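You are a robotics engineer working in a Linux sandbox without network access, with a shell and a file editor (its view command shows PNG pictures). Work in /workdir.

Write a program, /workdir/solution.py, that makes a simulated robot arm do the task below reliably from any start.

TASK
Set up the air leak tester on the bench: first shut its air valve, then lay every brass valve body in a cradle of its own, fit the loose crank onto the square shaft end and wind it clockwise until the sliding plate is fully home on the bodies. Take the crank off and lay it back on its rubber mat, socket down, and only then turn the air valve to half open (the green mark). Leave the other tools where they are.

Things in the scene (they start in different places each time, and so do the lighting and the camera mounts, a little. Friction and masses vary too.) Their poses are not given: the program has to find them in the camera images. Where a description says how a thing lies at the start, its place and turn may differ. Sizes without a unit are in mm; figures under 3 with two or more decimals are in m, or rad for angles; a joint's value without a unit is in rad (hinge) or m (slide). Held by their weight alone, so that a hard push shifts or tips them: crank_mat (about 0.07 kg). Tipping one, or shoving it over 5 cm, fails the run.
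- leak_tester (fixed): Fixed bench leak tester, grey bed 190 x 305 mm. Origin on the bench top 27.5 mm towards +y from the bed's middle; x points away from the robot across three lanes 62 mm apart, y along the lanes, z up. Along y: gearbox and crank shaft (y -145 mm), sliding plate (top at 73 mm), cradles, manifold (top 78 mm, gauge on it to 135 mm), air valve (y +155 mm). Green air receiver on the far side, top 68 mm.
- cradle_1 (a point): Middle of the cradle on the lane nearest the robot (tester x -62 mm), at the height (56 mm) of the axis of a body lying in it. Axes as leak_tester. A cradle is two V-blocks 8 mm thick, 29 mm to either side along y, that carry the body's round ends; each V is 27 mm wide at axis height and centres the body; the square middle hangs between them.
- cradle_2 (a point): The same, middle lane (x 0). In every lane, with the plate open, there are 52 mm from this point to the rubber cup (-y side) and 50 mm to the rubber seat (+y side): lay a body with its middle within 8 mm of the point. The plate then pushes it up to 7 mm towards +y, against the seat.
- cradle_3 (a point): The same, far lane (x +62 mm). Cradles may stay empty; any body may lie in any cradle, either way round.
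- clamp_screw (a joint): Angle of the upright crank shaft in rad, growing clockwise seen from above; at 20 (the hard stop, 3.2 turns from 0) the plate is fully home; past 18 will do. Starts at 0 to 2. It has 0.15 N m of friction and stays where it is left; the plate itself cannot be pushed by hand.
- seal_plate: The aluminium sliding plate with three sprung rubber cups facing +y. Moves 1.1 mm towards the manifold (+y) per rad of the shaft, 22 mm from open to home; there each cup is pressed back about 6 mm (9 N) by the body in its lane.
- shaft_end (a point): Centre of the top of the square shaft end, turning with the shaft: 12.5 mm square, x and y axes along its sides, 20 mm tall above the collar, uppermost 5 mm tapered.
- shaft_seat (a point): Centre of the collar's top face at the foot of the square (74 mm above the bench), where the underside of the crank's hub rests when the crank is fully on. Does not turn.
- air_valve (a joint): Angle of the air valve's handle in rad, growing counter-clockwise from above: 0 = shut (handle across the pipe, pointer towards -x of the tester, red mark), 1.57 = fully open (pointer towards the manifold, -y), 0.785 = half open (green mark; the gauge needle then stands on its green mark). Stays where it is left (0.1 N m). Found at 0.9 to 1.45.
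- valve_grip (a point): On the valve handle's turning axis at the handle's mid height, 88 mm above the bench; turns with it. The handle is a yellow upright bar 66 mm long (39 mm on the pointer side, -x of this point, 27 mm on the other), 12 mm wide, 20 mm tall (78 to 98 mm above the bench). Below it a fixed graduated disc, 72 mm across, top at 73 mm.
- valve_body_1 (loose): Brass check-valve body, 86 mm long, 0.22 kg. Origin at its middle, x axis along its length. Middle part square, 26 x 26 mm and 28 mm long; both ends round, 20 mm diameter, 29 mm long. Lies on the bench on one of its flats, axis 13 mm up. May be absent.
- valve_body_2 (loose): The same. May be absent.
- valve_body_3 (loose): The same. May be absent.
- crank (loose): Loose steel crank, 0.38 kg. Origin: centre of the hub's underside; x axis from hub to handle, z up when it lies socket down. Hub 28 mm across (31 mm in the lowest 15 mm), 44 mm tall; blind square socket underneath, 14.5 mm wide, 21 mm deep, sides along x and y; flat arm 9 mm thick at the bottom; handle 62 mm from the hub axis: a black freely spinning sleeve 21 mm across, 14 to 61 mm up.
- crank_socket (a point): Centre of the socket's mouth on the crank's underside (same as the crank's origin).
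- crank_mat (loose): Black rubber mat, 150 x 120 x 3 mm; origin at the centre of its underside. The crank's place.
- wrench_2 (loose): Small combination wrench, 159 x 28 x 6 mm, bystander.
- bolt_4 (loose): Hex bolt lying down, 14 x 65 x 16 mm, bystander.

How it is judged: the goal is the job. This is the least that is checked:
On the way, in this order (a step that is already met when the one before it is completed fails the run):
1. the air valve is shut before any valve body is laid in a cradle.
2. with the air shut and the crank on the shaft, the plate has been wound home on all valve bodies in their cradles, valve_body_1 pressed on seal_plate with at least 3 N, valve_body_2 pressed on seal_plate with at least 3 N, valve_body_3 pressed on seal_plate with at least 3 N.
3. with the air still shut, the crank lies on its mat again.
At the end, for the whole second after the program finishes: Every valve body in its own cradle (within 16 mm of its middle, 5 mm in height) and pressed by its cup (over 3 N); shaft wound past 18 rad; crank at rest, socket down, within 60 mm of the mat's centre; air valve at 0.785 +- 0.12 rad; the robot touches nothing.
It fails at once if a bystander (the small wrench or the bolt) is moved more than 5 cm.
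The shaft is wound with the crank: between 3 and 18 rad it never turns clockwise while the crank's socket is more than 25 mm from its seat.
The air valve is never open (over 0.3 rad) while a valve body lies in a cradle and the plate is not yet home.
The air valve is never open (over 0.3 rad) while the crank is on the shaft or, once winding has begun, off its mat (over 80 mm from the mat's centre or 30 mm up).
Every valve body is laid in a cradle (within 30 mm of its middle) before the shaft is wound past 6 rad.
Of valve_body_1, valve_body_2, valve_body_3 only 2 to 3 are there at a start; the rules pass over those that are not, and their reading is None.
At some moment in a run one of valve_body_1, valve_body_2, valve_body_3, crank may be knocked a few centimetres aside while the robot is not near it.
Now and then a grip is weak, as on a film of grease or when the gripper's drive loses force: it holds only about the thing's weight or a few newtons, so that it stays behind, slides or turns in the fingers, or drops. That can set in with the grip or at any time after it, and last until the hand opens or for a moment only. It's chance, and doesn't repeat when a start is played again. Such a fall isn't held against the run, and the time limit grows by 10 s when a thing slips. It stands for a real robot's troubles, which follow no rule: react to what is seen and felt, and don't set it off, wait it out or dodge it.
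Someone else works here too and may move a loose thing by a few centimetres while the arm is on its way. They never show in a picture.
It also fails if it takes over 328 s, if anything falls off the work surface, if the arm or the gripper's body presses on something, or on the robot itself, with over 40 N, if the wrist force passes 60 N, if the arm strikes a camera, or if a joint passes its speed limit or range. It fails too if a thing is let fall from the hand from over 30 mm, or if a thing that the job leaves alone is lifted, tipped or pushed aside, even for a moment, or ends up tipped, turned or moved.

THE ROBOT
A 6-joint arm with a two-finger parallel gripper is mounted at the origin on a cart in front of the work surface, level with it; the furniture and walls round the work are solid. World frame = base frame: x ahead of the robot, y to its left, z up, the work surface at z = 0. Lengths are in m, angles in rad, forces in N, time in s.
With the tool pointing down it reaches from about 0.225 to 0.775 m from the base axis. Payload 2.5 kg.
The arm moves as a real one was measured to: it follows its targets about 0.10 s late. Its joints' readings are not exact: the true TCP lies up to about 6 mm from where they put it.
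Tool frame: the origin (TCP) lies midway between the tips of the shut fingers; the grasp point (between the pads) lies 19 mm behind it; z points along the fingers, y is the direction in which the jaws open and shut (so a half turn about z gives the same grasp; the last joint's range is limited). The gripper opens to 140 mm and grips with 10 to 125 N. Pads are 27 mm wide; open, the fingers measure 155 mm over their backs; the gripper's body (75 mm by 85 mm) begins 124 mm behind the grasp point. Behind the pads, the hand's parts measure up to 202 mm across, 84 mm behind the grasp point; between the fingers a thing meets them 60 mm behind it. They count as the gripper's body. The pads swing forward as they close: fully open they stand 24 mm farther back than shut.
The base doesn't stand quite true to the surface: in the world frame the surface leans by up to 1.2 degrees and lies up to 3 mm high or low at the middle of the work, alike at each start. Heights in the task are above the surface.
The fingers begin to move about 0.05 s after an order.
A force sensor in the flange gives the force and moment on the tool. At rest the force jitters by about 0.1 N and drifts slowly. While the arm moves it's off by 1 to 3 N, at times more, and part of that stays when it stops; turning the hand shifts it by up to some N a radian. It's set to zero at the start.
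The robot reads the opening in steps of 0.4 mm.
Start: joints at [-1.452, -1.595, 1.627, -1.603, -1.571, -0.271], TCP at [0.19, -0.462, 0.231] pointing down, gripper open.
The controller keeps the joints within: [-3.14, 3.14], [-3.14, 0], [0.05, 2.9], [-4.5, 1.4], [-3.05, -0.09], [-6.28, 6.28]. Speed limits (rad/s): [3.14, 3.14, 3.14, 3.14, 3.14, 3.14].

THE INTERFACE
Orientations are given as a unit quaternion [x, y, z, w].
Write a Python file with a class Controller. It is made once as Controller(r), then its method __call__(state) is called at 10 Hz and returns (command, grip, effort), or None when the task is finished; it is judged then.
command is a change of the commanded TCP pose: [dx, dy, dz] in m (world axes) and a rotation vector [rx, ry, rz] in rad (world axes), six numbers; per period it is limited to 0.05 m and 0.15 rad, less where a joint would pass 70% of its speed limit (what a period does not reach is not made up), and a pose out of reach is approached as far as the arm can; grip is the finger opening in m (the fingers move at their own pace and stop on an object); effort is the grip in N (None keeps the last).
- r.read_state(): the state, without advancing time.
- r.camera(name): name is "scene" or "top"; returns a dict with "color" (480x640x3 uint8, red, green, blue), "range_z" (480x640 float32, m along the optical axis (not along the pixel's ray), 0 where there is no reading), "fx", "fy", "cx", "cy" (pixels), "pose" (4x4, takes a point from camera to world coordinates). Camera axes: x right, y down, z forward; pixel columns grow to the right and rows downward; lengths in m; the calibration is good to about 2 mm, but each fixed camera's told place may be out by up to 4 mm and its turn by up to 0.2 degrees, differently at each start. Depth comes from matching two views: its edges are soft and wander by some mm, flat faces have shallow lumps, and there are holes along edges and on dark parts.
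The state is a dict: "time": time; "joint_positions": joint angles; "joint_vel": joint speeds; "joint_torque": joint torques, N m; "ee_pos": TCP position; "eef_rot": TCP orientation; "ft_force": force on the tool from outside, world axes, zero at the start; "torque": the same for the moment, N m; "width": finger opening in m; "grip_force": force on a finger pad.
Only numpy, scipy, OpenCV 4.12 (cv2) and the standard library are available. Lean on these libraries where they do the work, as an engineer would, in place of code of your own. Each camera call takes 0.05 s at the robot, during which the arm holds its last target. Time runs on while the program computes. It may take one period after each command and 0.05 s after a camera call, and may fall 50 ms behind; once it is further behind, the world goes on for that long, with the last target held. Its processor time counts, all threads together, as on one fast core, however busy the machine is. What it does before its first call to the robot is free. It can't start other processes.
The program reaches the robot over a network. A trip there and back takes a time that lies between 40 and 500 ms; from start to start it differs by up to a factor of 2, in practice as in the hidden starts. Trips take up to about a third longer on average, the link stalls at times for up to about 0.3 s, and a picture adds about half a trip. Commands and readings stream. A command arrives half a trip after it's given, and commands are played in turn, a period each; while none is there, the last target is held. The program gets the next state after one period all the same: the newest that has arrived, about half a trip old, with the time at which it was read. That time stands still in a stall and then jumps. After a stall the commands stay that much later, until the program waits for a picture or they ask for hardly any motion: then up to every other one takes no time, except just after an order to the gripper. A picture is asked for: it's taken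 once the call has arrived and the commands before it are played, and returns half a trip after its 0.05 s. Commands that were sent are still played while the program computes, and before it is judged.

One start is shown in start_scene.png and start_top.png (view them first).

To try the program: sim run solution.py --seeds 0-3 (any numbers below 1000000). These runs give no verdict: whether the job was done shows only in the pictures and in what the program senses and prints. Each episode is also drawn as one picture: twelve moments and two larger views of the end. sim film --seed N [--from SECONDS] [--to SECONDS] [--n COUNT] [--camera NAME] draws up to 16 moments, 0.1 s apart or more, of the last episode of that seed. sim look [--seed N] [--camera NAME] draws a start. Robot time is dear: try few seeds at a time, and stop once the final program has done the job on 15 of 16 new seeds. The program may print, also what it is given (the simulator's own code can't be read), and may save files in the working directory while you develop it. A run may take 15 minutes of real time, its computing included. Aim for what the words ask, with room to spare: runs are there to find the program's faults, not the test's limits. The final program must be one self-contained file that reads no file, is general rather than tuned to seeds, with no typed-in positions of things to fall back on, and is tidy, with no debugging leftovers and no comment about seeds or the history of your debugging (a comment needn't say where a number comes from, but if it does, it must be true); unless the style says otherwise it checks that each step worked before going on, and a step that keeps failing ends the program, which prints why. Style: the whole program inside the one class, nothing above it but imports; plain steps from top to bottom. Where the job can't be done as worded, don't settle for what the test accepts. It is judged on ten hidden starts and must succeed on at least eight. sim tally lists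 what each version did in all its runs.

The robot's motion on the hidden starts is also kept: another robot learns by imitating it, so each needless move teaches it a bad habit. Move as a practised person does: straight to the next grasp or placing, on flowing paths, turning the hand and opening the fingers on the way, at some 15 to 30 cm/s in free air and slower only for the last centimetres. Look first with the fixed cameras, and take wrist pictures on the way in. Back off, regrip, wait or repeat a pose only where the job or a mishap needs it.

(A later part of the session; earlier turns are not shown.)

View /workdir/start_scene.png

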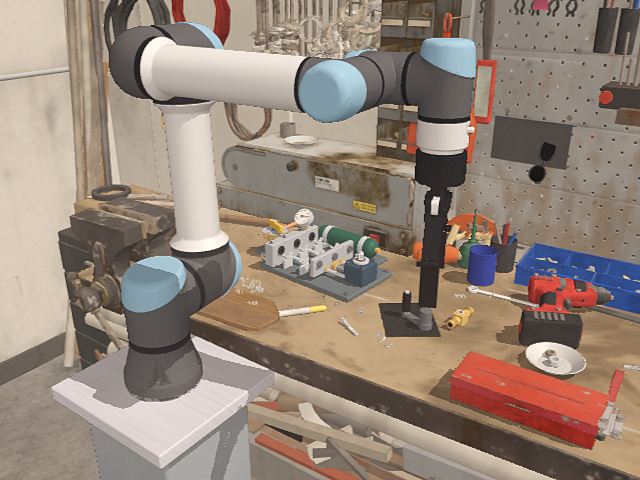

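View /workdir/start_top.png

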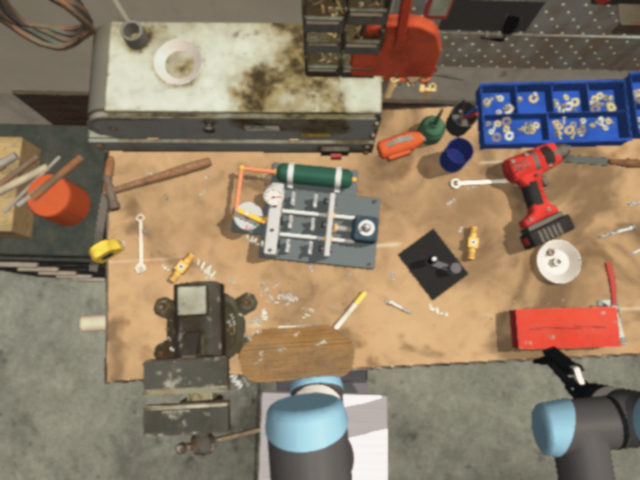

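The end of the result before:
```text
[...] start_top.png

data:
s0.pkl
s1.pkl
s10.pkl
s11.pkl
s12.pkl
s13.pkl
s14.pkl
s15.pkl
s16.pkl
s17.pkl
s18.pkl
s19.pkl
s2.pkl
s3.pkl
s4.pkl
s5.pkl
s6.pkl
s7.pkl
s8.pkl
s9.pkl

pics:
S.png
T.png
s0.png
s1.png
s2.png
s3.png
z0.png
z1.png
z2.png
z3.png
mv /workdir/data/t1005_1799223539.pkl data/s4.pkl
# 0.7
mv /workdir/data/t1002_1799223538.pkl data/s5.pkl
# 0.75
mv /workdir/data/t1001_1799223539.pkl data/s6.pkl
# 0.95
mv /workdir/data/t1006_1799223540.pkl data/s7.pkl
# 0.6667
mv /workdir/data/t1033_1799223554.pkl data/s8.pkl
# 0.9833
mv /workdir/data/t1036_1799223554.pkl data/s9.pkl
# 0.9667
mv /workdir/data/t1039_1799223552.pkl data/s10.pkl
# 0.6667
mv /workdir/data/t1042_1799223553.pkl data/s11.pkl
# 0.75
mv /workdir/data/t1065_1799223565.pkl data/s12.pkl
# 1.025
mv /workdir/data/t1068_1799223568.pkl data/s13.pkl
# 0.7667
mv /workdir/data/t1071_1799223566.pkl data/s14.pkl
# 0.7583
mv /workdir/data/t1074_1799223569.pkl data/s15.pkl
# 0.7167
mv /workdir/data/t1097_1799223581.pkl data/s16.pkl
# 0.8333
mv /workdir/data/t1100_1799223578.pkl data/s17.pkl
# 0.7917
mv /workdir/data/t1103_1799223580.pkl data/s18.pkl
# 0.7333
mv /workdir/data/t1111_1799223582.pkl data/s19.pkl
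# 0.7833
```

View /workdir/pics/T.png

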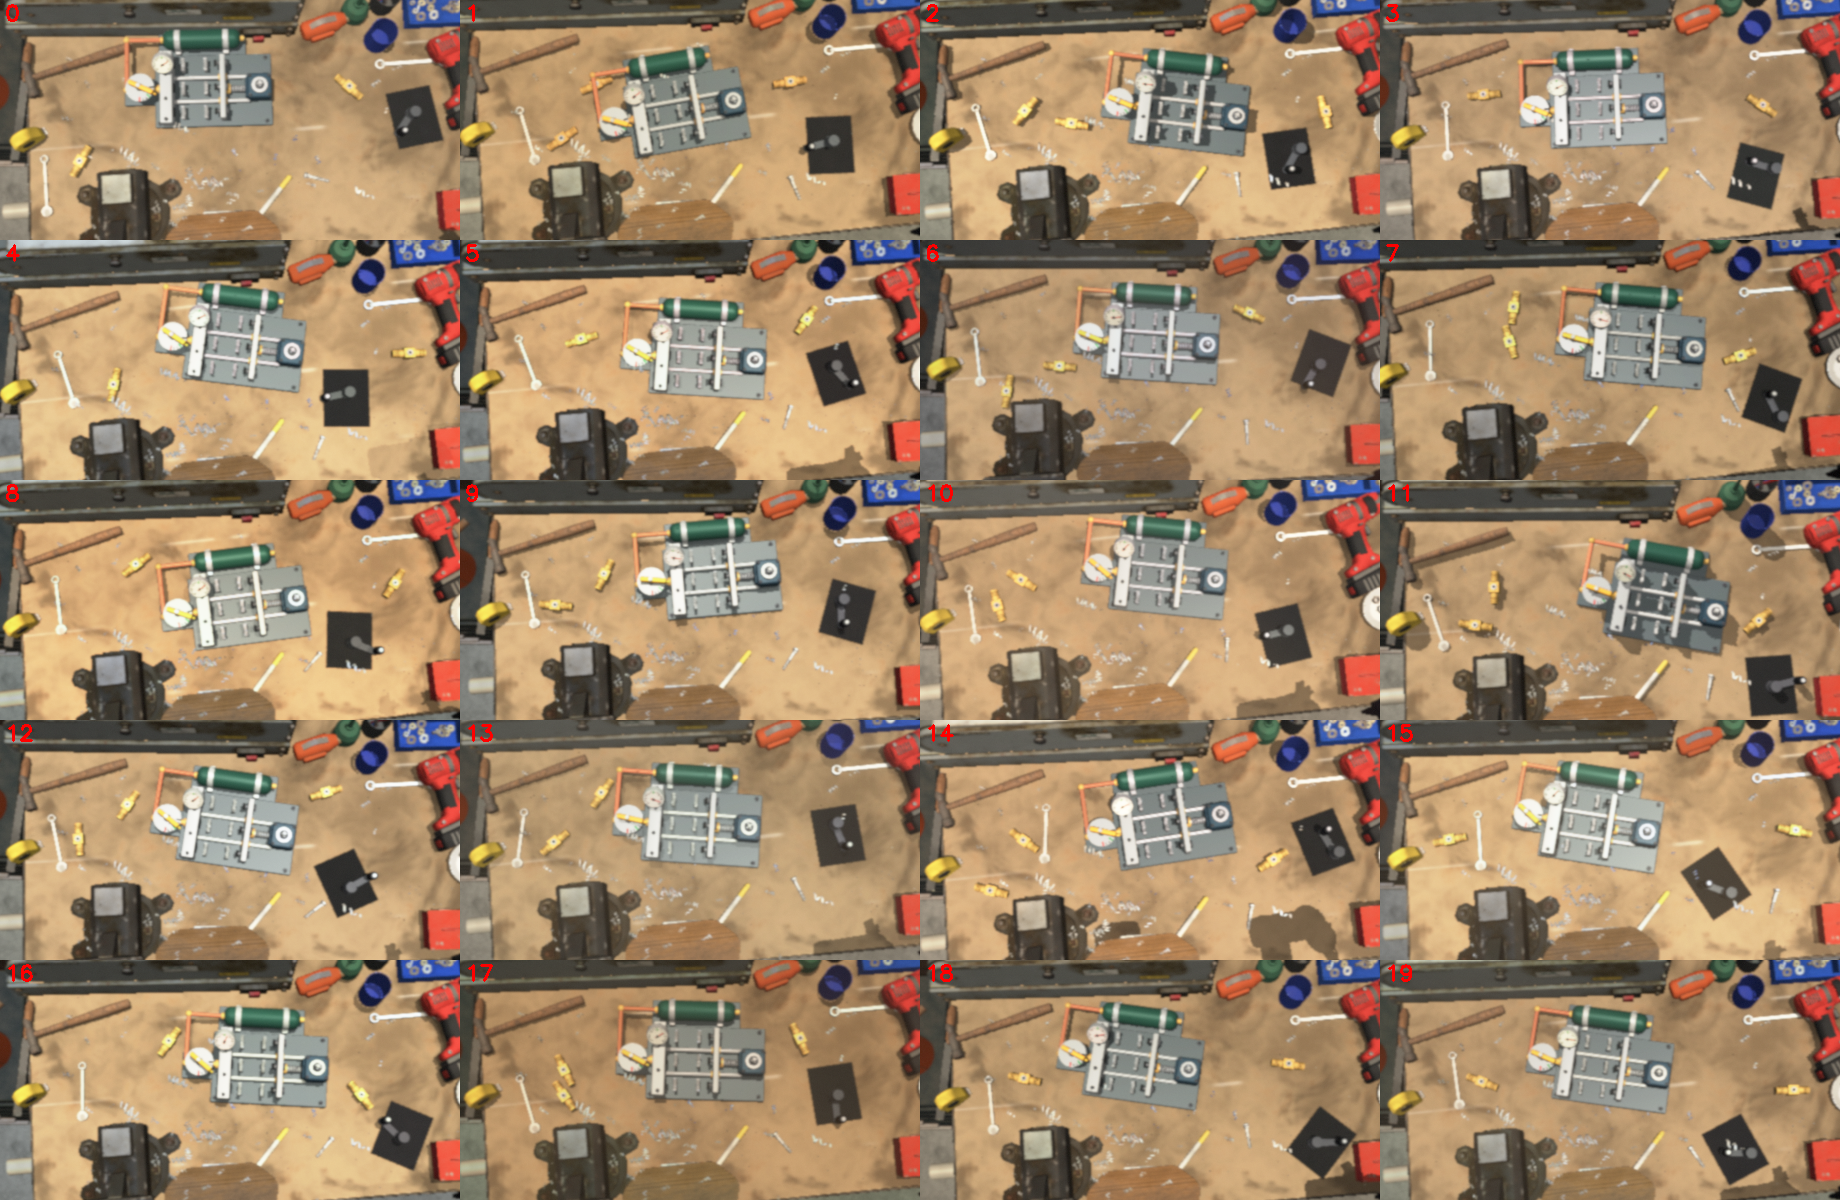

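```bash
cd /workdir; cat > dev/c.py <<'E'
import pickle,glob,numpy as np,cv2
np.set_printoptions(precision=4,suppress=True,linewidth=160)
def load(k): return pickle.load(open('/workdir/data/s%d.pkl'%k,'rb'))
def cloud(x):
    v,u=np.mgrid[:480,:640];z=x['range_z']
    P=np.stack([(u-x['cx'])/x['fx']*z,(v-x['cy'])/x['fy']*z,z],-1)@x['pose'][:3,:3].T+x['pose'][:3,3]
    P[z==0]=np.nan
    return P
def proj(x,P):
    q=(P-x['pose'][:3,3])@x['pose'][:3,:3]
    return np.stack([q[...,0]/q[...,2]*x['fx']+x['cx'],q[...,1]/q[...,2]*x['fy']+x['cy']],-1)
def plane(x):
    P=cloud(x).reshape(-1,3);P=P[(abs(P[:,0]-.48)<.2)&(abs(P[:,1])<.5)&(abs(P[:,2])<.02)]
    A=np.c_[P[:,0]-.5,P[:,1],np.ones(len(P))];m=np.ones(len(P),bool)
    for t in(.012,.008,.007,.006,.006,.006):
        c=np.linalg.lstsq(A[m],P[m,2],rcond=None)[0];m=abs(A@c-P[:,2])<t
    return c
E
cat > dev/p.py <<'E'
from c import *
R=[];Hs=[];Hs2=[]
for k in range(20):
    d=load(k);R.append(np.r_[plane(d['top'][0]),plane(d['top'][1]),plane(d['scene'][0])]*1000);print(k,R[-1].round(1))
    for n,L in(('top',Hs),('scene',Hs2)):
        x=d[n][0];c=plane(x);P=cloud(x);h=P[...,2]-c[0]*(P[...,0]-.5)-c[1]*P[...,1]-c[2];L.append(h)
print(np.mean(R,0),np.std(R,0))
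def col(h):
    h=np.nan_to_num(h);h=cv2.GaussianBlur(np.clip(h,-.02,.02),(0,0),2);return cv2.applyColorMap(np.clip(h/.006*128+128,0,255).astype(np.uint8),cv2.COLORMAP_TURBO)
cv2.imwrite('pics/h.png',np.vstack([np.hstack([col(h) for h in Hs[:3]]),np.hstack([col(h) for h in Hs2[:3]])]))
E
python3 dev/p.py
```

View /workdir/pics/h.png

```text
0 [-9.3  2.7  1.3 -7.7  2.8  1.3 -9.2  4.7  5.3]
1 [-12.    4.8   1.  -12.    4.5   1.  -11.6   3.9   1. ]
2 [-10.7   3.8   3.7 -10.5   3.7   3.8  -2.9   4.4   2.8]
3 [-13.   -0.2  -0.2 -12.9  -0.4  -0.1 -10.4  -0.6   1.7]
4 [-13.6   2.1  -1.4 -12.8   1.9  -1.5 -13.6   2.    3. ]
5 [-11.6   2.9   0.2 -12.2   3.3   0.3 -11.3   2.7   2.2]
6 [-8.   0.5  4.8 -8.   0.1  4.7 -7.6  1.7  5.3]
7 [-7.1  3.4  3.6 -6.6  3.7  3.7 -9.7  4.4  3. ]
8 [-13.5   2.4   4.4 -13.1   2.1   4.3  -9.4   4.7   5.9]
9 [-8.5  2.4  4.4 -9.8  2.4  4.3 -8.6  5.   7.2]
10 [-11.1   6.    1.3 -13.    6.    1.2 -11.9   5.    5.2]
11 [-16.9   1.2   2.  -17.    1.4   2.1 -13.5  -1.6  -1.2]
12 [ -7.5   4.1  -0.1  -9.1   4.2   0.  -10.5   1.2   1.7]
13 [-7.6  1.9  1.6 -8.   2.1  1.6 -9.   0.2  5.1]
14 [-11.6   1.4   6.2 -11.2   1.6   6.3  -4.4   1.6   6.1]
15 [-12.5   3.4   6.7 -12.7   3.9   6.7  -7.8   5.5   4.2]
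16 [-10.1  -0.4   3.3 -11.5  -0.4   3.2 -12.6   5.4   0.3]
17 [-12.    2.3   4.7 -12.9   2.8   4.5 -13.7   2.9   2.3]
18 [-12.1   4.4  -6.  -12.8   4.2  -5.8 -11.1   2.1  -0.3]
19 [-11.9   3.9   1.1 -11.7   4.2   1.2 -14.6   1.5  -1.2]
[-11.0328   2.6608   2.1237 -11.2812   2.7139   2.1299 -10.168    2.8321   2.9669] [2.4188 1.6057 2.8508 2.4081 1.6647 2.8259 2.9311 2.0426 2.4488]
```

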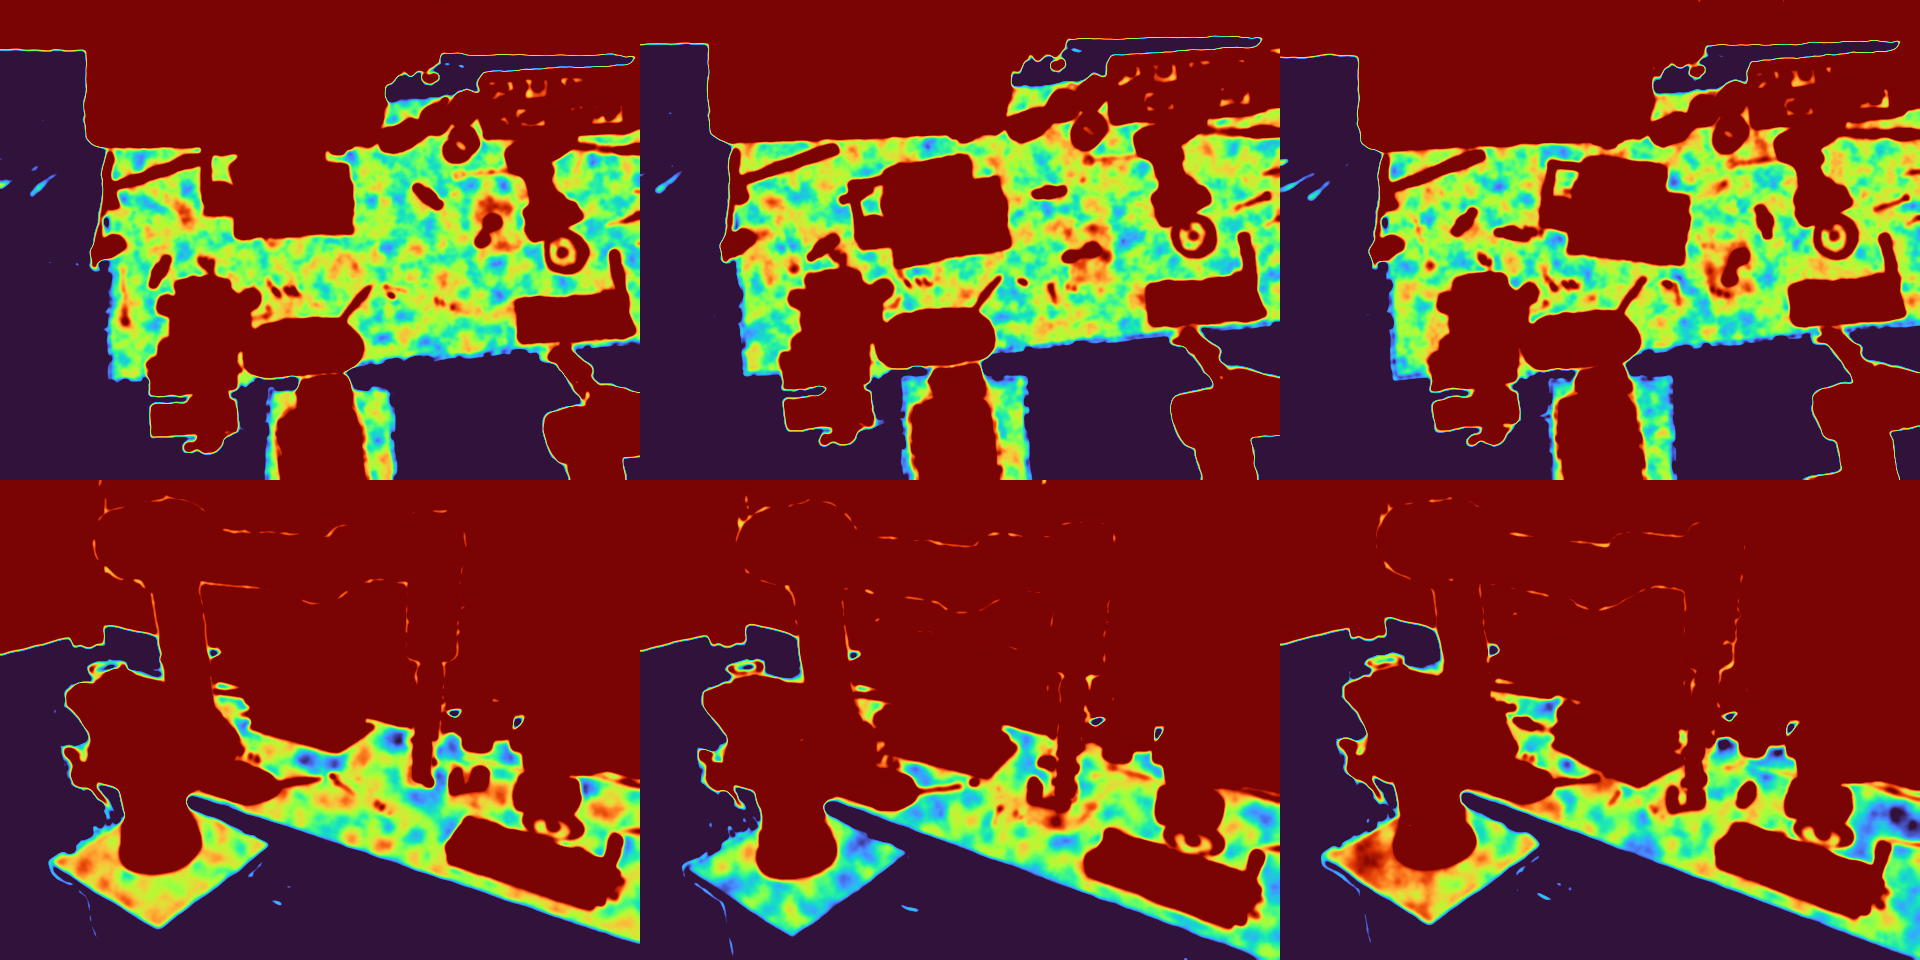

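```bash
cd /workdir; cat >> dev/c.py <<'E'
from scipy import ndimage as ni, optimize as so
def bz(c,x,y): return c[0]*(x-.5)+c[1]*y+c[2]
def sample(x,P,img=None):
    uv=proj(x,P).astype(np.float32)
    return cv2.remap(x['color'].astype(np.float32) if img is None else img,uv[...,0],uv[...,1],cv2.INTER_CUBIC)
def circle(x,c,p,h,r0,r1,f):
    a=np.linspace(0,2*np.pi,72,endpoint=False);r=np.linspace(r0,r1,41);e=np.c_[np.cos(a),np.sin(a)]
    for it in range(3):
        xy=p+e[:,None]*r[None,:,None]
        g=f(sample(x,np.dstack([xy,bz(c,xy[...,0],xy[...,1])+h])))
        g=-ni.gaussian_filter1d(g,2,axis=1,order=1);rr=r[g.argmax(1)]
        s=so.least_squares(lambda q:q[2]+e@q[:2]-rr,[0,0,np.median(rr)],loss='cauchy',f_scale=.0005).x
        p=p+s[:2]
    return p,s[2]
def tester(x):
    c=plane(x);P=cloud(x);h=P[...,2]-bz(c,P[...,0],P[...,1]);C=x['color'].astype(float)
    roi=(abs(P[...,0]-.52)<.12)
    m=roi&(abs(P[...,1]+.08)<.12)&(h>.055)&(h<.08)&(C[...,2]>C[...,0]+12)
    l,n=ni.label(ni.binary_closing(m));k=np.argmax(np.bincount(l.ravel())[1:])+1
    s=np.nanmean(P[ni.binary_fill_holes(l==k)],0)[:2]
    s,r=circle(x,c,s,.074,.011,.027,lambda g:g[...,0])
    m=roi&(abs(P[...,1]-.2)<.15)&(h>.055)&(h<.105)
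    dt=ni.distance_transform_edt(ni.binary_closing(m));v=np.nanmean(P[dt>dt.max()-1],0)[:2]
    v,r2=circle(x,c,v,.073,.028,.044,lambda g:g[...,2])
    return c,s,v,r,r2
E
cat > dev/p.py <<'E'
from c import *
A=[];H=[];Z=[]
for k in range(20):
    d=load(k);x=d['top'][0];c,s,v,r,r2=tester(x);ey=(v-s)/np.linalg.norm(v-s);ex=np.array([ey[1],-ey[0]]);o=(s+v)/2-.005*ey
    print(k,s,v,round(r,4),round(r2,4),round(np.linalg.norm(v-s),4),np.degrees(np.arctan2(ex[1],ex[0])).round(1))
    gx,gy=np.mgrid[.18:-.12:-.001,.22:-.2:-.001];xy=o+gx[...,None]*ex+gy[...,None]*ey
    A.append(sample(x,np.dstack([xy,bz(c,xy[...,0],xy[...,1])+.056])))
    P=cloud(x);h=(P[...,2]-bz(c,P[...,0],P[...,1]));q=P[...,:2]-o;ok=np.isfinite(h)
    Z.append(np.c_[(q@ex)[ok],(q@ey)[ok],h[ok]])
    gx,gy=np.mgrid[.025:-.025:-.00025,.025:-.025:-.00025];xy=s+gx[...,None]*ex+gy[...,None]*ey
    a=sample(x,np.dstack([xy,bz(c,xy[...,0],xy[...,1])+.074]))
    y=d['scene'][0];u=proj(y,np.r_[s,.08]).astype(int);b=cv2.resize(y['color'][u[1]-12:u[1]+13,u[0]-12:u[0]+13],(200,200),interpolation=cv2.INTER_NEAREST)
    H.append(np.hstack([a,b]))
Z=np.vstack(Z)
from scipy.stats import binned_statistic_2d as bs
M=bs(-Z[:,0],-Z[:,1],Z[:,2],'median',bins=[150,210],range=[[-.18,.12],[-.22,.2]]).statistic
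h=cv2.applyColorMap(np.clip(np.nan_to_num(M)/.14*255,0,255).astype(np.uint8),cv2.COLORMAP_TURBO)
a=np.clip(np.mean(A,0),0,255).astype(np.uint8)[...,::-1]
im=np.vstack([cv2.resize(a,(1260,900)),cv2.resize(h,(1260,900),interpolation=0)])
for t in range(-200,221,20):
    cv2.line(im,((220-t)*3,0),((220-t)*3,1800),(0,0,0),1);cv2.putText(im,str(t),((220-t)*3,12),0,.45,(0,0,255))
for t in range(-100,181,20):
  for o in(0,900):
    cv2.line(im,(0,(180-t)*3+o),(1260,(180-t)*3+o),(0,0,0),1);cv2.putText(im,str(t),(0,(180-t)*3+o),0,.45,(0,0,255))
cv2.imwrite('pics/a.png',im)
cv2.imwrite('pics/b.png',np.clip(np.vstack([np.hstack(H[i:i+4]) for i in range(0,20,4)]),0,255)[...,::-1])
for n,(x,y) in dict(bed=(-60,-100),pipe=(60,192),pipe2=(115,160),gear=(22,-145),man=(-40,92),gauge=(62,92),rod=(31,30),tank=(115,0),handle=(0,155)).items(): print(n,M[(180-x)//2,(220-y)//2])
E
python3 dev/p.py
```

View /workdir/pics/a.png

View /workdir/pics/b.png

```text
0 [ 0.6163 -0.01  ] [0.6288 0.2834] 0.0128 0.0362 0.2937 -2.4
1 [ 0.5636 -0.0719] [0.5157 0.2239] 0.0205 0.0363 0.2997 9.2
2 [ 0.5356 -0.1753] [0.5798 0.1209] 0.0209 0.0364 0.2995 -8.5
3 [ 0.5672 -0.0655] [0.5586 0.2354] 0.0208 0.0362 0.301 1.6
4 [ 0.5717 -0.1216] [0.6185 0.1746] 0.0209 0.0363 0.2998 -9.0
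5 [ 0.5367 -0.1233] [0.5609 0.1754] 0.0208 0.0362 0.2997 -4.6
6 [ 0.5683 -0.1081] [0.5817 0.1914] 0.0205 0.036 0.2998 -2.6
7 [ 0.5491 -0.1806] [0.579  0.1102] 0.0153 0.0358 0.2923 -5.9
8 [ 0.5419 -0.1322] [0.5116 0.166 ] 0.021 0.0362 0.2996 5.8
9 [ 0.6145 -0.1397] [0.5851 0.1584] 0.0209 0.0364 0.2996 5.6
10 [ 0.5805 -0.1454] [0.6196 0.1519] 0.0207 0.0361 0.2999 -7.5
11 [ 0.5188 -0.1848] [0.5739 0.0798] 0.0226 0.0358 0.2703 -11.8
12 [ 0.5541 -0.0985] [0.5898 0.1996] 0.0213 0.0364 0.3003 -6.8
13 [ 0.5508 -0.0975] [0.5777 0.202 ] 0.0209 0.036 0.3007 -5.1
14 [ 0.6099 -0.1296] [0.5711 0.1666] 0.0209 0.0359 0.2988 7.5
15 [ 0.5531 -0.0413] [0.602  0.2536] 0.0206 0.0363 0.2989 -9.4
16 [ 0.5584 -0.1747] [0.5752 0.1244] 0.021 0.0365 0.2996 -3.2
17 [ 0.5463 -0.0961] [0.5787 0.1876] 0.0133 0.0359 0.2855 -6.5
18 [ 0.5643 -0.0411] [0.6097 0.256 ] 0.0208 0.0364 0.3005 -8.7
19 [ 0.5567 -0.0819] [0.604  0.2137] 0.0209 0.036 0.2993 -9.1
bed 0.01574047703649488
pipe 0.02881714808073393
pipe2 -0.00023854119690351117
gear 0.06735505260888454
man 0.07700265593329034
gauge 0.1300846776707763
rod 0.02712469535992009
tank 0.058620529152348326
handle 0.10015176086565494
[ WARN:0@8.767] global loadsave.cpp:1063 imwrite_ Unsupported depth image for selected encoder is fallbacked to CV_8U.
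```

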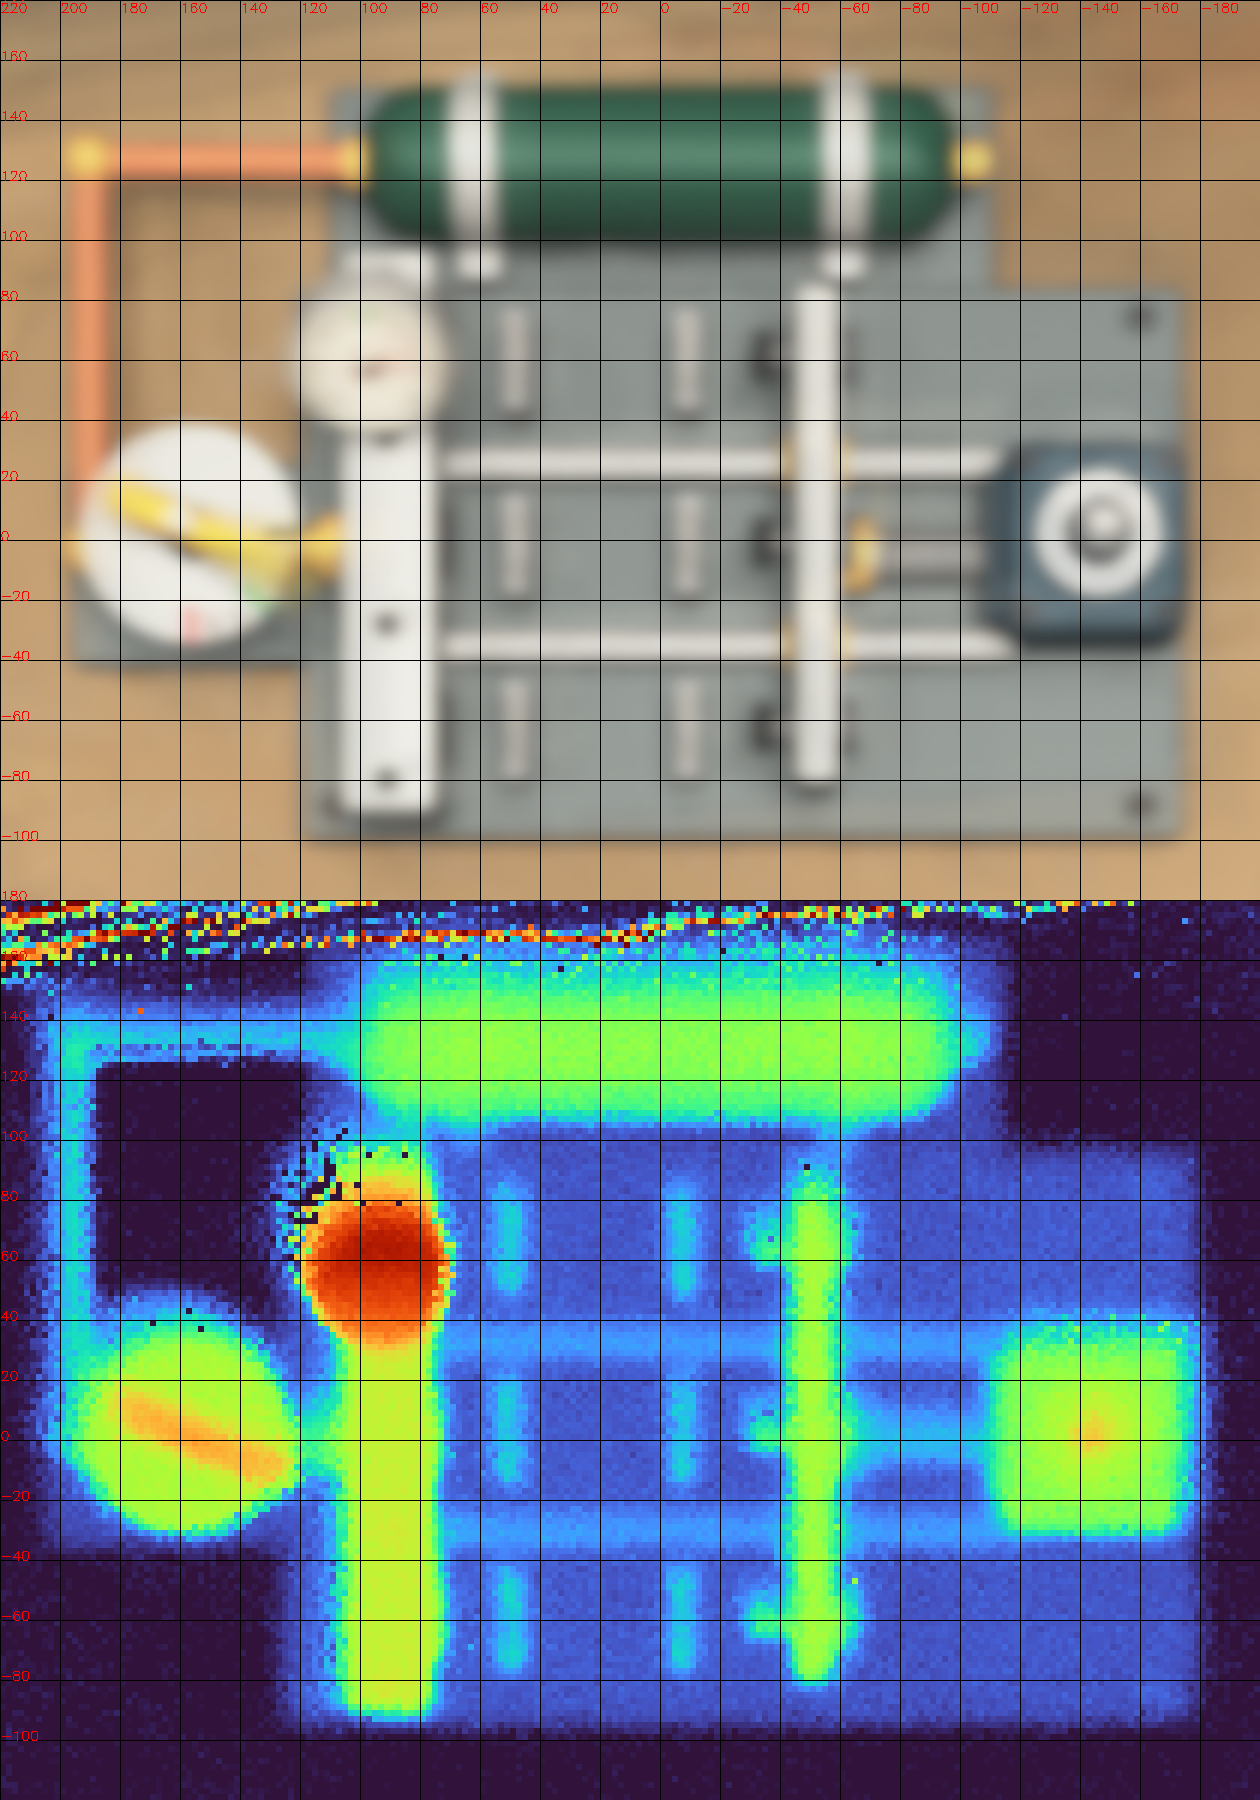

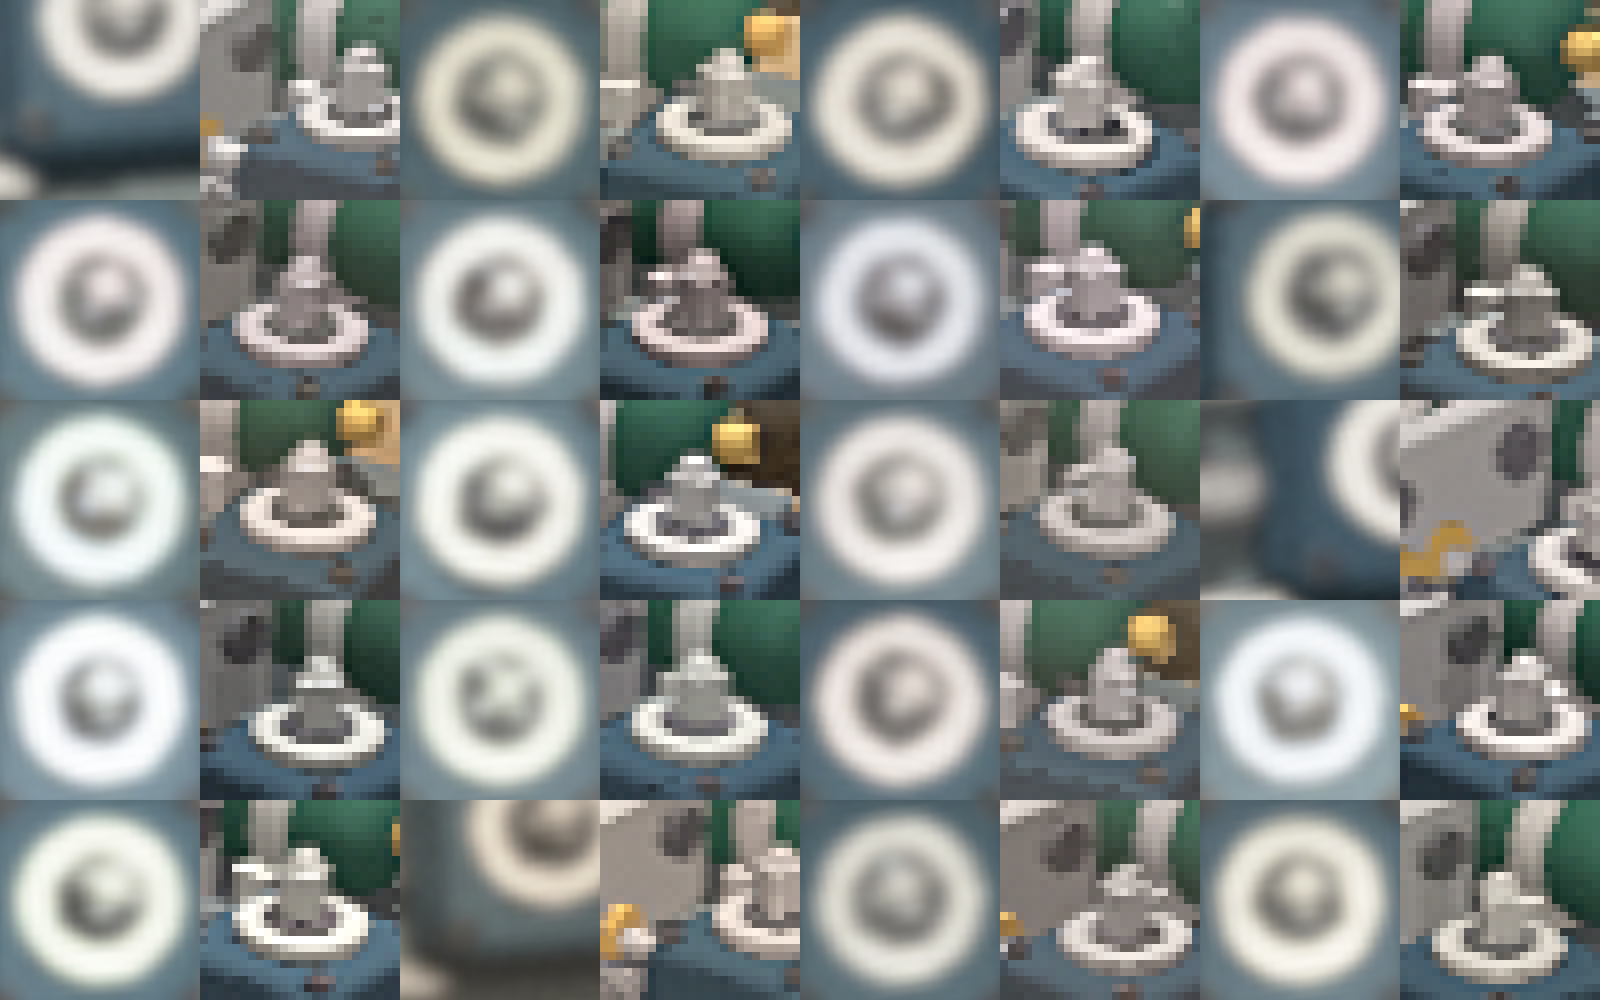

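```bash
cd /workdir; cat > dev/core.py <<'E'
import cv2
import numpy as np
from scipy import ndimage, optimize
from scipy.spatial.transform import Rotation


class Controller:
    DT = 0.1
    def __init__(self, r):
        self.r = r
        self.steps = self.job()
        self.grip, self.effort = 0.14, 40.0
        self.tilt, self.level = Rotation.identity(), np.zeros(3)

    def __call__(self, state):
        self.state = state
        return next(self.steps, None)

    @staticmethod
    def wrap(a, period=2 * np.pi):
        return (a + period / 2) % period - period / 2

    @staticmethod
    def unit(a):
        return np.stack([np.cos(a), np.sin(a)], -1)

    def fit_bench(self, shot):
        p = self.cloud(shot)[::2, ::2].reshape(-1, 3)
        p = p[(abs(p[:, 0] - 0.48) < 0.2) & (abs(p[:, 1]) < 0.5) & (abs(p[:, 2]) < 0.02)]
        rows, keep = np.c_[p[:, :2], np.ones(len(p))], np.ones(len(p), bool)
        for band in (0.012, 0.008, 0.007, 0.006, 0.006):
            plane = np.linalg.lstsq(rows[keep], p[keep, 2], rcond=None)[0]
            keep = abs(rows @ plane - p[:, 2]) < band
        return plane

    @staticmethod
    def bench_frame(plane):
        frame = np.eye(4)
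        frame[:3, :3] = Rotation.from_rotvec([plane[1], -plane[0], 0]).as_matrix()
        frame[2, 3] = plane[2]
        return frame

    @staticmethod
    def cloud(shot):
        v, u = np.mgrid[:480, :640].astype(np.float32)
        z = np.where(shot["range_z"] > 0, shot["range_z"], np.nan)
        rays = np.dstack([(u - shot["cx"]) / shot["fx"] * z, (v - shot["cy"]) / shot["fy"] * z, z])
        return cv2.transform(rays.astype(np.float32), shot["pose"][:3])

    @staticmethod
    def project(shot, points):
        q = (points - shot["pose"][:3, 3]) @ shot["pose"][:3, :3]
        return q[..., :2] / q[..., 2:] * [shot["fx"], shot["fy"]] + [shot["cx"], shot["cy"]]

    def sample(self, shot, xy, z, image=None):
        uv = self.project(shot, np.dstack([xy, np.broadcast_to(z, xy.shape[:2])])).astype(np.float32)
        image = shot["color"].astype(np.float32) if image is None else image
        return cv2.remap(image, uv, None, cv2.INTER_CUBIC)

    def look(self, name="top"):
        shot = dict(self.r.camera(name))
        shot["pose"] = self.to_bench[name] @ shot["pose"]
        return shot

    def grid(self, centre, angle, half_x, half_y, step):
        a, b = np.meshgrid(np.arange(-half_x, half_x + step / 2, step), np.arange(-half_y, half_y + step / 2, step), indexing="ij")
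        return centre + a[..., None] * self.unit(angle) + b[..., None] * self.unit(angle + np.pi / 2)

    def fit_circle(self, shot, centre, z, radius, channel):
        rays = self.unit(np.linspace(0, 2 * np.pi, 72, endpoint=False))
        for reach in (0.008, 0.004, 0.004):
            radii = np.linspace(radius - reach, radius + reach, 41)
            light = self.sample(shot, centre + rays[:, None] * radii[None, :, None], z)[..., channel]
            edge = radii[ndimage.gaussian_filter1d(light, 3, axis=1, order=1).argmin(1)]
            fit = optimize.least_squares(lambda q: (q[2] + rays @ q[:2] - edge) * 1000, [0, 0, radius], loss="cauchy", f_scale=0.5).x
            centre = centre + fit[:2]
        return centre, fit[2]

    def height_map(self, shot, step=0.003):
        p = self.cloud(shot).reshape(-1, 3)
        p = p[(abs(p[:, 0] - 0.5) < 0.36) & (abs(p[:, 1]) < 0.69) & (p[:, 2] < 0.35)]
        cells = np.rint((p[:, :2] - [0.14, -0.69]) / step).astype(int)
        heights = np.full((241, 461), -1, np.float32)
        np.maximum.at(heights, tuple(cells.T), p[:, 2])
        nearest = ndimage.distance_transform_edt(heights == -1, return_distances=False, return_indices=True)
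        return np.maximum(cv2.medianBlur(heights[tuple(nearest)], 3), 0)

    def find_tester(self, shot):
        heights = np.minimum(self.height_map(shot), 0.1)
        blocks = [(-95, 95, -180, 125, 14), (-33, 33, -178, -112, 66), (-90, 90, 73, 107, 78), (-85, 85, -58, -45, 73),
                  (105, 155, -95, 95, 60), (-32, 32, 123, 187, 75)]
        best = (-1,)
        for yaw in np.radians(np.arange(-30, 31, 3)):
            x, y = np.moveaxis(self.grid(np.zeros(2), -yaw, 0.15, 0.21, 0.003) * 1000, -1, 0)
            model = np.max([h * ((x > x0) & (x < x1) & (y > y0) & (y < y1)) for x0, x1, y0, y1, h in blocks], 0)
            score = cv2.matchTemplate(heights, model.astype(np.float32), cv2.TM_CCOEFF_NORMED)
            _, top, _, (j, i) = cv2.minMaxLoc(score)
            if top > best[0]:
                best = (top, yaw, np.array([0.14, -0.69]) + np.array([i + 50, j + 70]) * 0.003)
        score, yaw, origin = best
        along = self.unit(yaw + np.pi / 2)
        shaft, r1 = self.fit_circle(shot, origin - 0.145 * along, 0.072, 0.021, 0)
        valve, r2 = self.fit_circle(shot, origin + 0.155 * along, 0.073, 0.036, 2)
        self.shaft, self.valve = shaft, valve
        self.yaw = np.arctan2(*(valve - shaft)[::-1]) - np.pi / 2
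        self.origin = shaft + (valve - shaft) * 145 / 300
        return score, r1, r2, np.linalg.norm(valve - shaft)

    def valve_angle(self, shot):
        angles = np.arange(-0.4, 2.0, 0.01)
        def yellow(side):
            xy = (self.valve + self.unit(self.yaw + np.pi + angles)[:, None] * np.r_[-0.024:-0.008:0.002, 0.008:0.034:0.002][None, :, None]
                  + side * self.unit(self.yaw + np.pi / 2 + angles)[:, None])
            c = self.sample(shot, xy, 0.094)
            return ((c[..., 1] - c[..., 2]) / (c[..., 1] + 20)).mean(1)
        score = sum(yellow(s) for s in (-0.005, -0.002, 0.002, 0.005)) / 4
        return angles[score.argmax()], score.max()

    # robot
    def pose(self):
        p = self.frame[:3, :3].T @ (self.state["ee_pos"] - self.frame[:3, 3])
        x = self.frame[:3, :3].T @ Rotation.from_quat(self.state["eef_rot"]).apply([1, 0, 0])
        return np.r_[p, self.target[3] + self.wrap(np.arctan2(x[1], x[0]) - self.target[3])]

    def force(self):
        return self.state["ft_force"] @ self.frame[:3, :3]

    def send(self, target):
        self.target = np.array(target, float)
        position = self.frame[:3, :3] @ self.target[:3] + self.frame[:3, 3]
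        turn = Rotation.from_matrix(self.frame[:3, :3]) * Rotation.from_euler("xz", [np.pi, self.target[3]])
        command = np.r_[position - self.sent[0], (turn * self.sent[1].inv()).as_rotvec()]
        self.sent = position, turn
        yield command, self.grip, self.effort

    def wait(self, periods):
        forces = []
        for _ in range(periods):
            yield from self.send(self.target)
            forces.append(self.force())
        return np.mean(forces, 0)

    def plan(self, points, speed=0.28, blend=0.05):
        scale = np.array([1, 1, 1, 0.24])
        p = np.array([self.target, *points], float) * scale
        p = p[np.r_[True, np.linalg.norm(np.diff(p, axis=0), axis=1) > 1e-6]]
        if len(p) < 2:
            return []
        t = np.linspace(0, 1, 30)[:, None]
        path = [p[:1]]
        for a, b, c in zip(p, p[1:], p[2:]):
            into, out = [b + (e - b) * min(0.5, blend / np.linalg.norm(e - b)) for e in (a, c)]
            path.append((1 - t) ** 2 * into + 2 * t * (1 - t) * b + t ** 2 * out)
        path = np.vstack(path + [p[-1:]])
        s = np.r_[0, np.cumsum(np.linalg.norm(np.diff(path, axis=0), axis=1))]
        fine = np.linspace(0, s[-1], 400)
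        mid = (fine[1:] + fine[:-1]) / 2
        v = np.minimum(speed, np.sqrt(2 * 0.6 * np.minimum(mid, s[-1] - mid)))
        clock = np.r_[0, np.cumsum(np.diff(fine) / v)]
        at = np.interp(np.linspace(0, clock[-1], int(np.ceil(clock[-1] / self.DT)) + 1)[1:], clock, fine)
        return np.stack([np.interp(at, s, column) for column in path.T], 1) / scale

    def move(self, *points, **kw):
        for p in self.plan(points, **kw):
            yield from self.send(p)

    def setup(self):
        shots = {n: dict(self.r.camera(n)) for n in ("top", "scene")}
        planes = {n: self.fit_bench(s) for n, s in shots.items()}
        self.frame = self.bench_frame((planes["top"] + planes["scene"]) / 2)
        self.to_bench = {n: np.linalg.inv(self.bench_frame(p)) for n, p in planes.items()}
        for n, s in shots.items():
            s["pose"] = self.to_bench[n] @ s["pose"]
        self.sent = self.state["ee_pos"].copy(), Rotation.from_quat(self.state["eef_rot"])
        self.target = np.zeros(4)
        self.target = self.pose()
        return shots
E
cat > dev/t1.py <<'E'
from c import *
from core import Controller
import time
class R:
    def __init__(s,k): s.d=load(k)
    def camera(s,n): return s.d[n][0]
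for k in range(20):
    r=R(k);Controller.job=lambda s:0;c=Controller(r);c.state=r.d['state'];t=time.time();sh=c.setup();print(k,np.array(c.find_tester(sh['top'])),c.valve_angle(sh['top']),time.time()-t)
E
python3 dev/t1.py
cat > dev/log.py <<'E'

class Controller(Controller):
    def __init__(s,r):
        super().__init__(r); s.L=[]; s.tag=''; s.pics=[]; s.notes={}
    def __call__(s,st):
        try: out=super().__call__(st)
        except Exception:
            import traceback; print(traceback.format_exc()); out=None
        s.L.append(dict(st,tag=s.tag,target=s.target.copy(),pose=s.pose(),grip=s.grip))
        if out is None:
            import pickle,os,time
            f='/workdir/data/t%d_%d.pkl'%(os.getpid(),time.time()); print('FILE',f)
            pickle.dump(dict(L=s.L,pics=s.pics,notes=s.notes,frame=s.frame),open(f,'wb'))
        return out
    def look(s,name='top'):
        x=super().look(name); s.pics.append((s.tag,name,x,s.r.read_state(),s.target.copy())); return x
E
cat > dev/run.sh <<'E'
#!/bin/bash
# usage: run.sh seeds files...
seeds=$1; shift; cat "$@" > /workdir/dev/_exp.py
sim run /workdir/dev/_exp.py --seeds $seeds > /workdir/out.txt
awk '/^seed/{s=$2+0} /FILE/{print "mv",$2,"/workdir/data/r"s".pkl"}' /workdir/out.txt | sh; grep -v FILE /workdir/out.txt
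E
chmod +x dev/run.sh
cat > dev/e1.py <<'E'

class Controller(Controller):
    def job(s):
        sh=s.setup(); s.find_tester(sh['top']); a,_=s.valve_angle(sh['top']); s.notes.update(valve=s.valve,shaft=s.shaft,a=a,yaw=s.yaw,sh=sh)
        yaw=s.yaw+a-np.pi
        s.grip=.045; s.effort=20; s.tag='go'
        yield from s.move([*s.valve,.19,yaw],[*s.valve,.083,yaw])
        yield from s.wait(8); s.look('scene'); s.look('top')
        s.tag='close'
        for w in np.arange(.036,0.004,-.002):
            s.grip=w; f0=s.force(); yield from s.wait(2)
        s.grip=0; yield from s.wait(5)
        ey=np.r_[s.unit(yaw+np.pi/2),0,0]; s.tag='null'
        f0=np.mean([l['ft_force'] for l in s.L if l['tag']=='go'][-3:],0)
        for i in range(20):
            yield from s.send(s.target+ey*np.clip((s.force()-f0)@ey[:3]*.00003,-.0005,.0005))
        s.tag='wig'
        for d in [1]*5+[-1]*10+[1]*5:
            yield from s.send(s.target+ey*d*.0004); yield from s.wait(2)
        s.grip=.04; yield from s.wait(5); s.tag='go2'
        yield from s.move([*s.valve,.19,yaw]); s.grip=0
        yield from s.move([*s.shaft,.19,yaw],[*s.shaft,.108,yaw]); f0=yield from s.wait(8); s.look('scene'); s.look('top')
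        s.tag='press'
        while s.force()[2]-f0[2]<10 and s.target[2]>.08: yield from s.send(s.target-[0,0,.0005,0])
        yield from s.wait(8);s.look('scene')
        s.tag='up'
        yield from s.move([*s.shaft,.13,yaw]); yield from s.wait(5)
E
dev/run.sh 3 dev/core.py dev/log.py dev/e1.py
cat > dev/pl.py <<'E'
import sys,pickle,numpy as np
np.set_printoptions(precision=2,suppress=True,linewidth=200,floatmode='fixed')
d=pickle.load(open('/workdir/data/r%s.pkl'%sys.argv[1],'rb'));t0,t1=(float(a) for a in sys.argv[2:4]);st=int(sys.argv[4]) if len(sys.argv)>4 else 1
for l in d['L'][::st]:
    if t0<=l['time']<=t1: print('%.2f %s'%(l['time'],l['tag']),'T %.1f %.1f %.1f %.2f'%(*l['target'][:3]*1000,l['target'][3]),'P %.1f %.1f %.1f %.2f'%(*l['pose'][:3]*1000,l['pose'][3]),'F %.1f %.1f %.1f'%tuple(l['ft_force']),'M %.3f %.3f %.3f'%tuple(l['torque']),'w %.1f/%.0f g %.0f'%(l['width']*1000,l['grip']*1000,l['grip_force']))
E
python3 dev/pl.py 3 0 100
```

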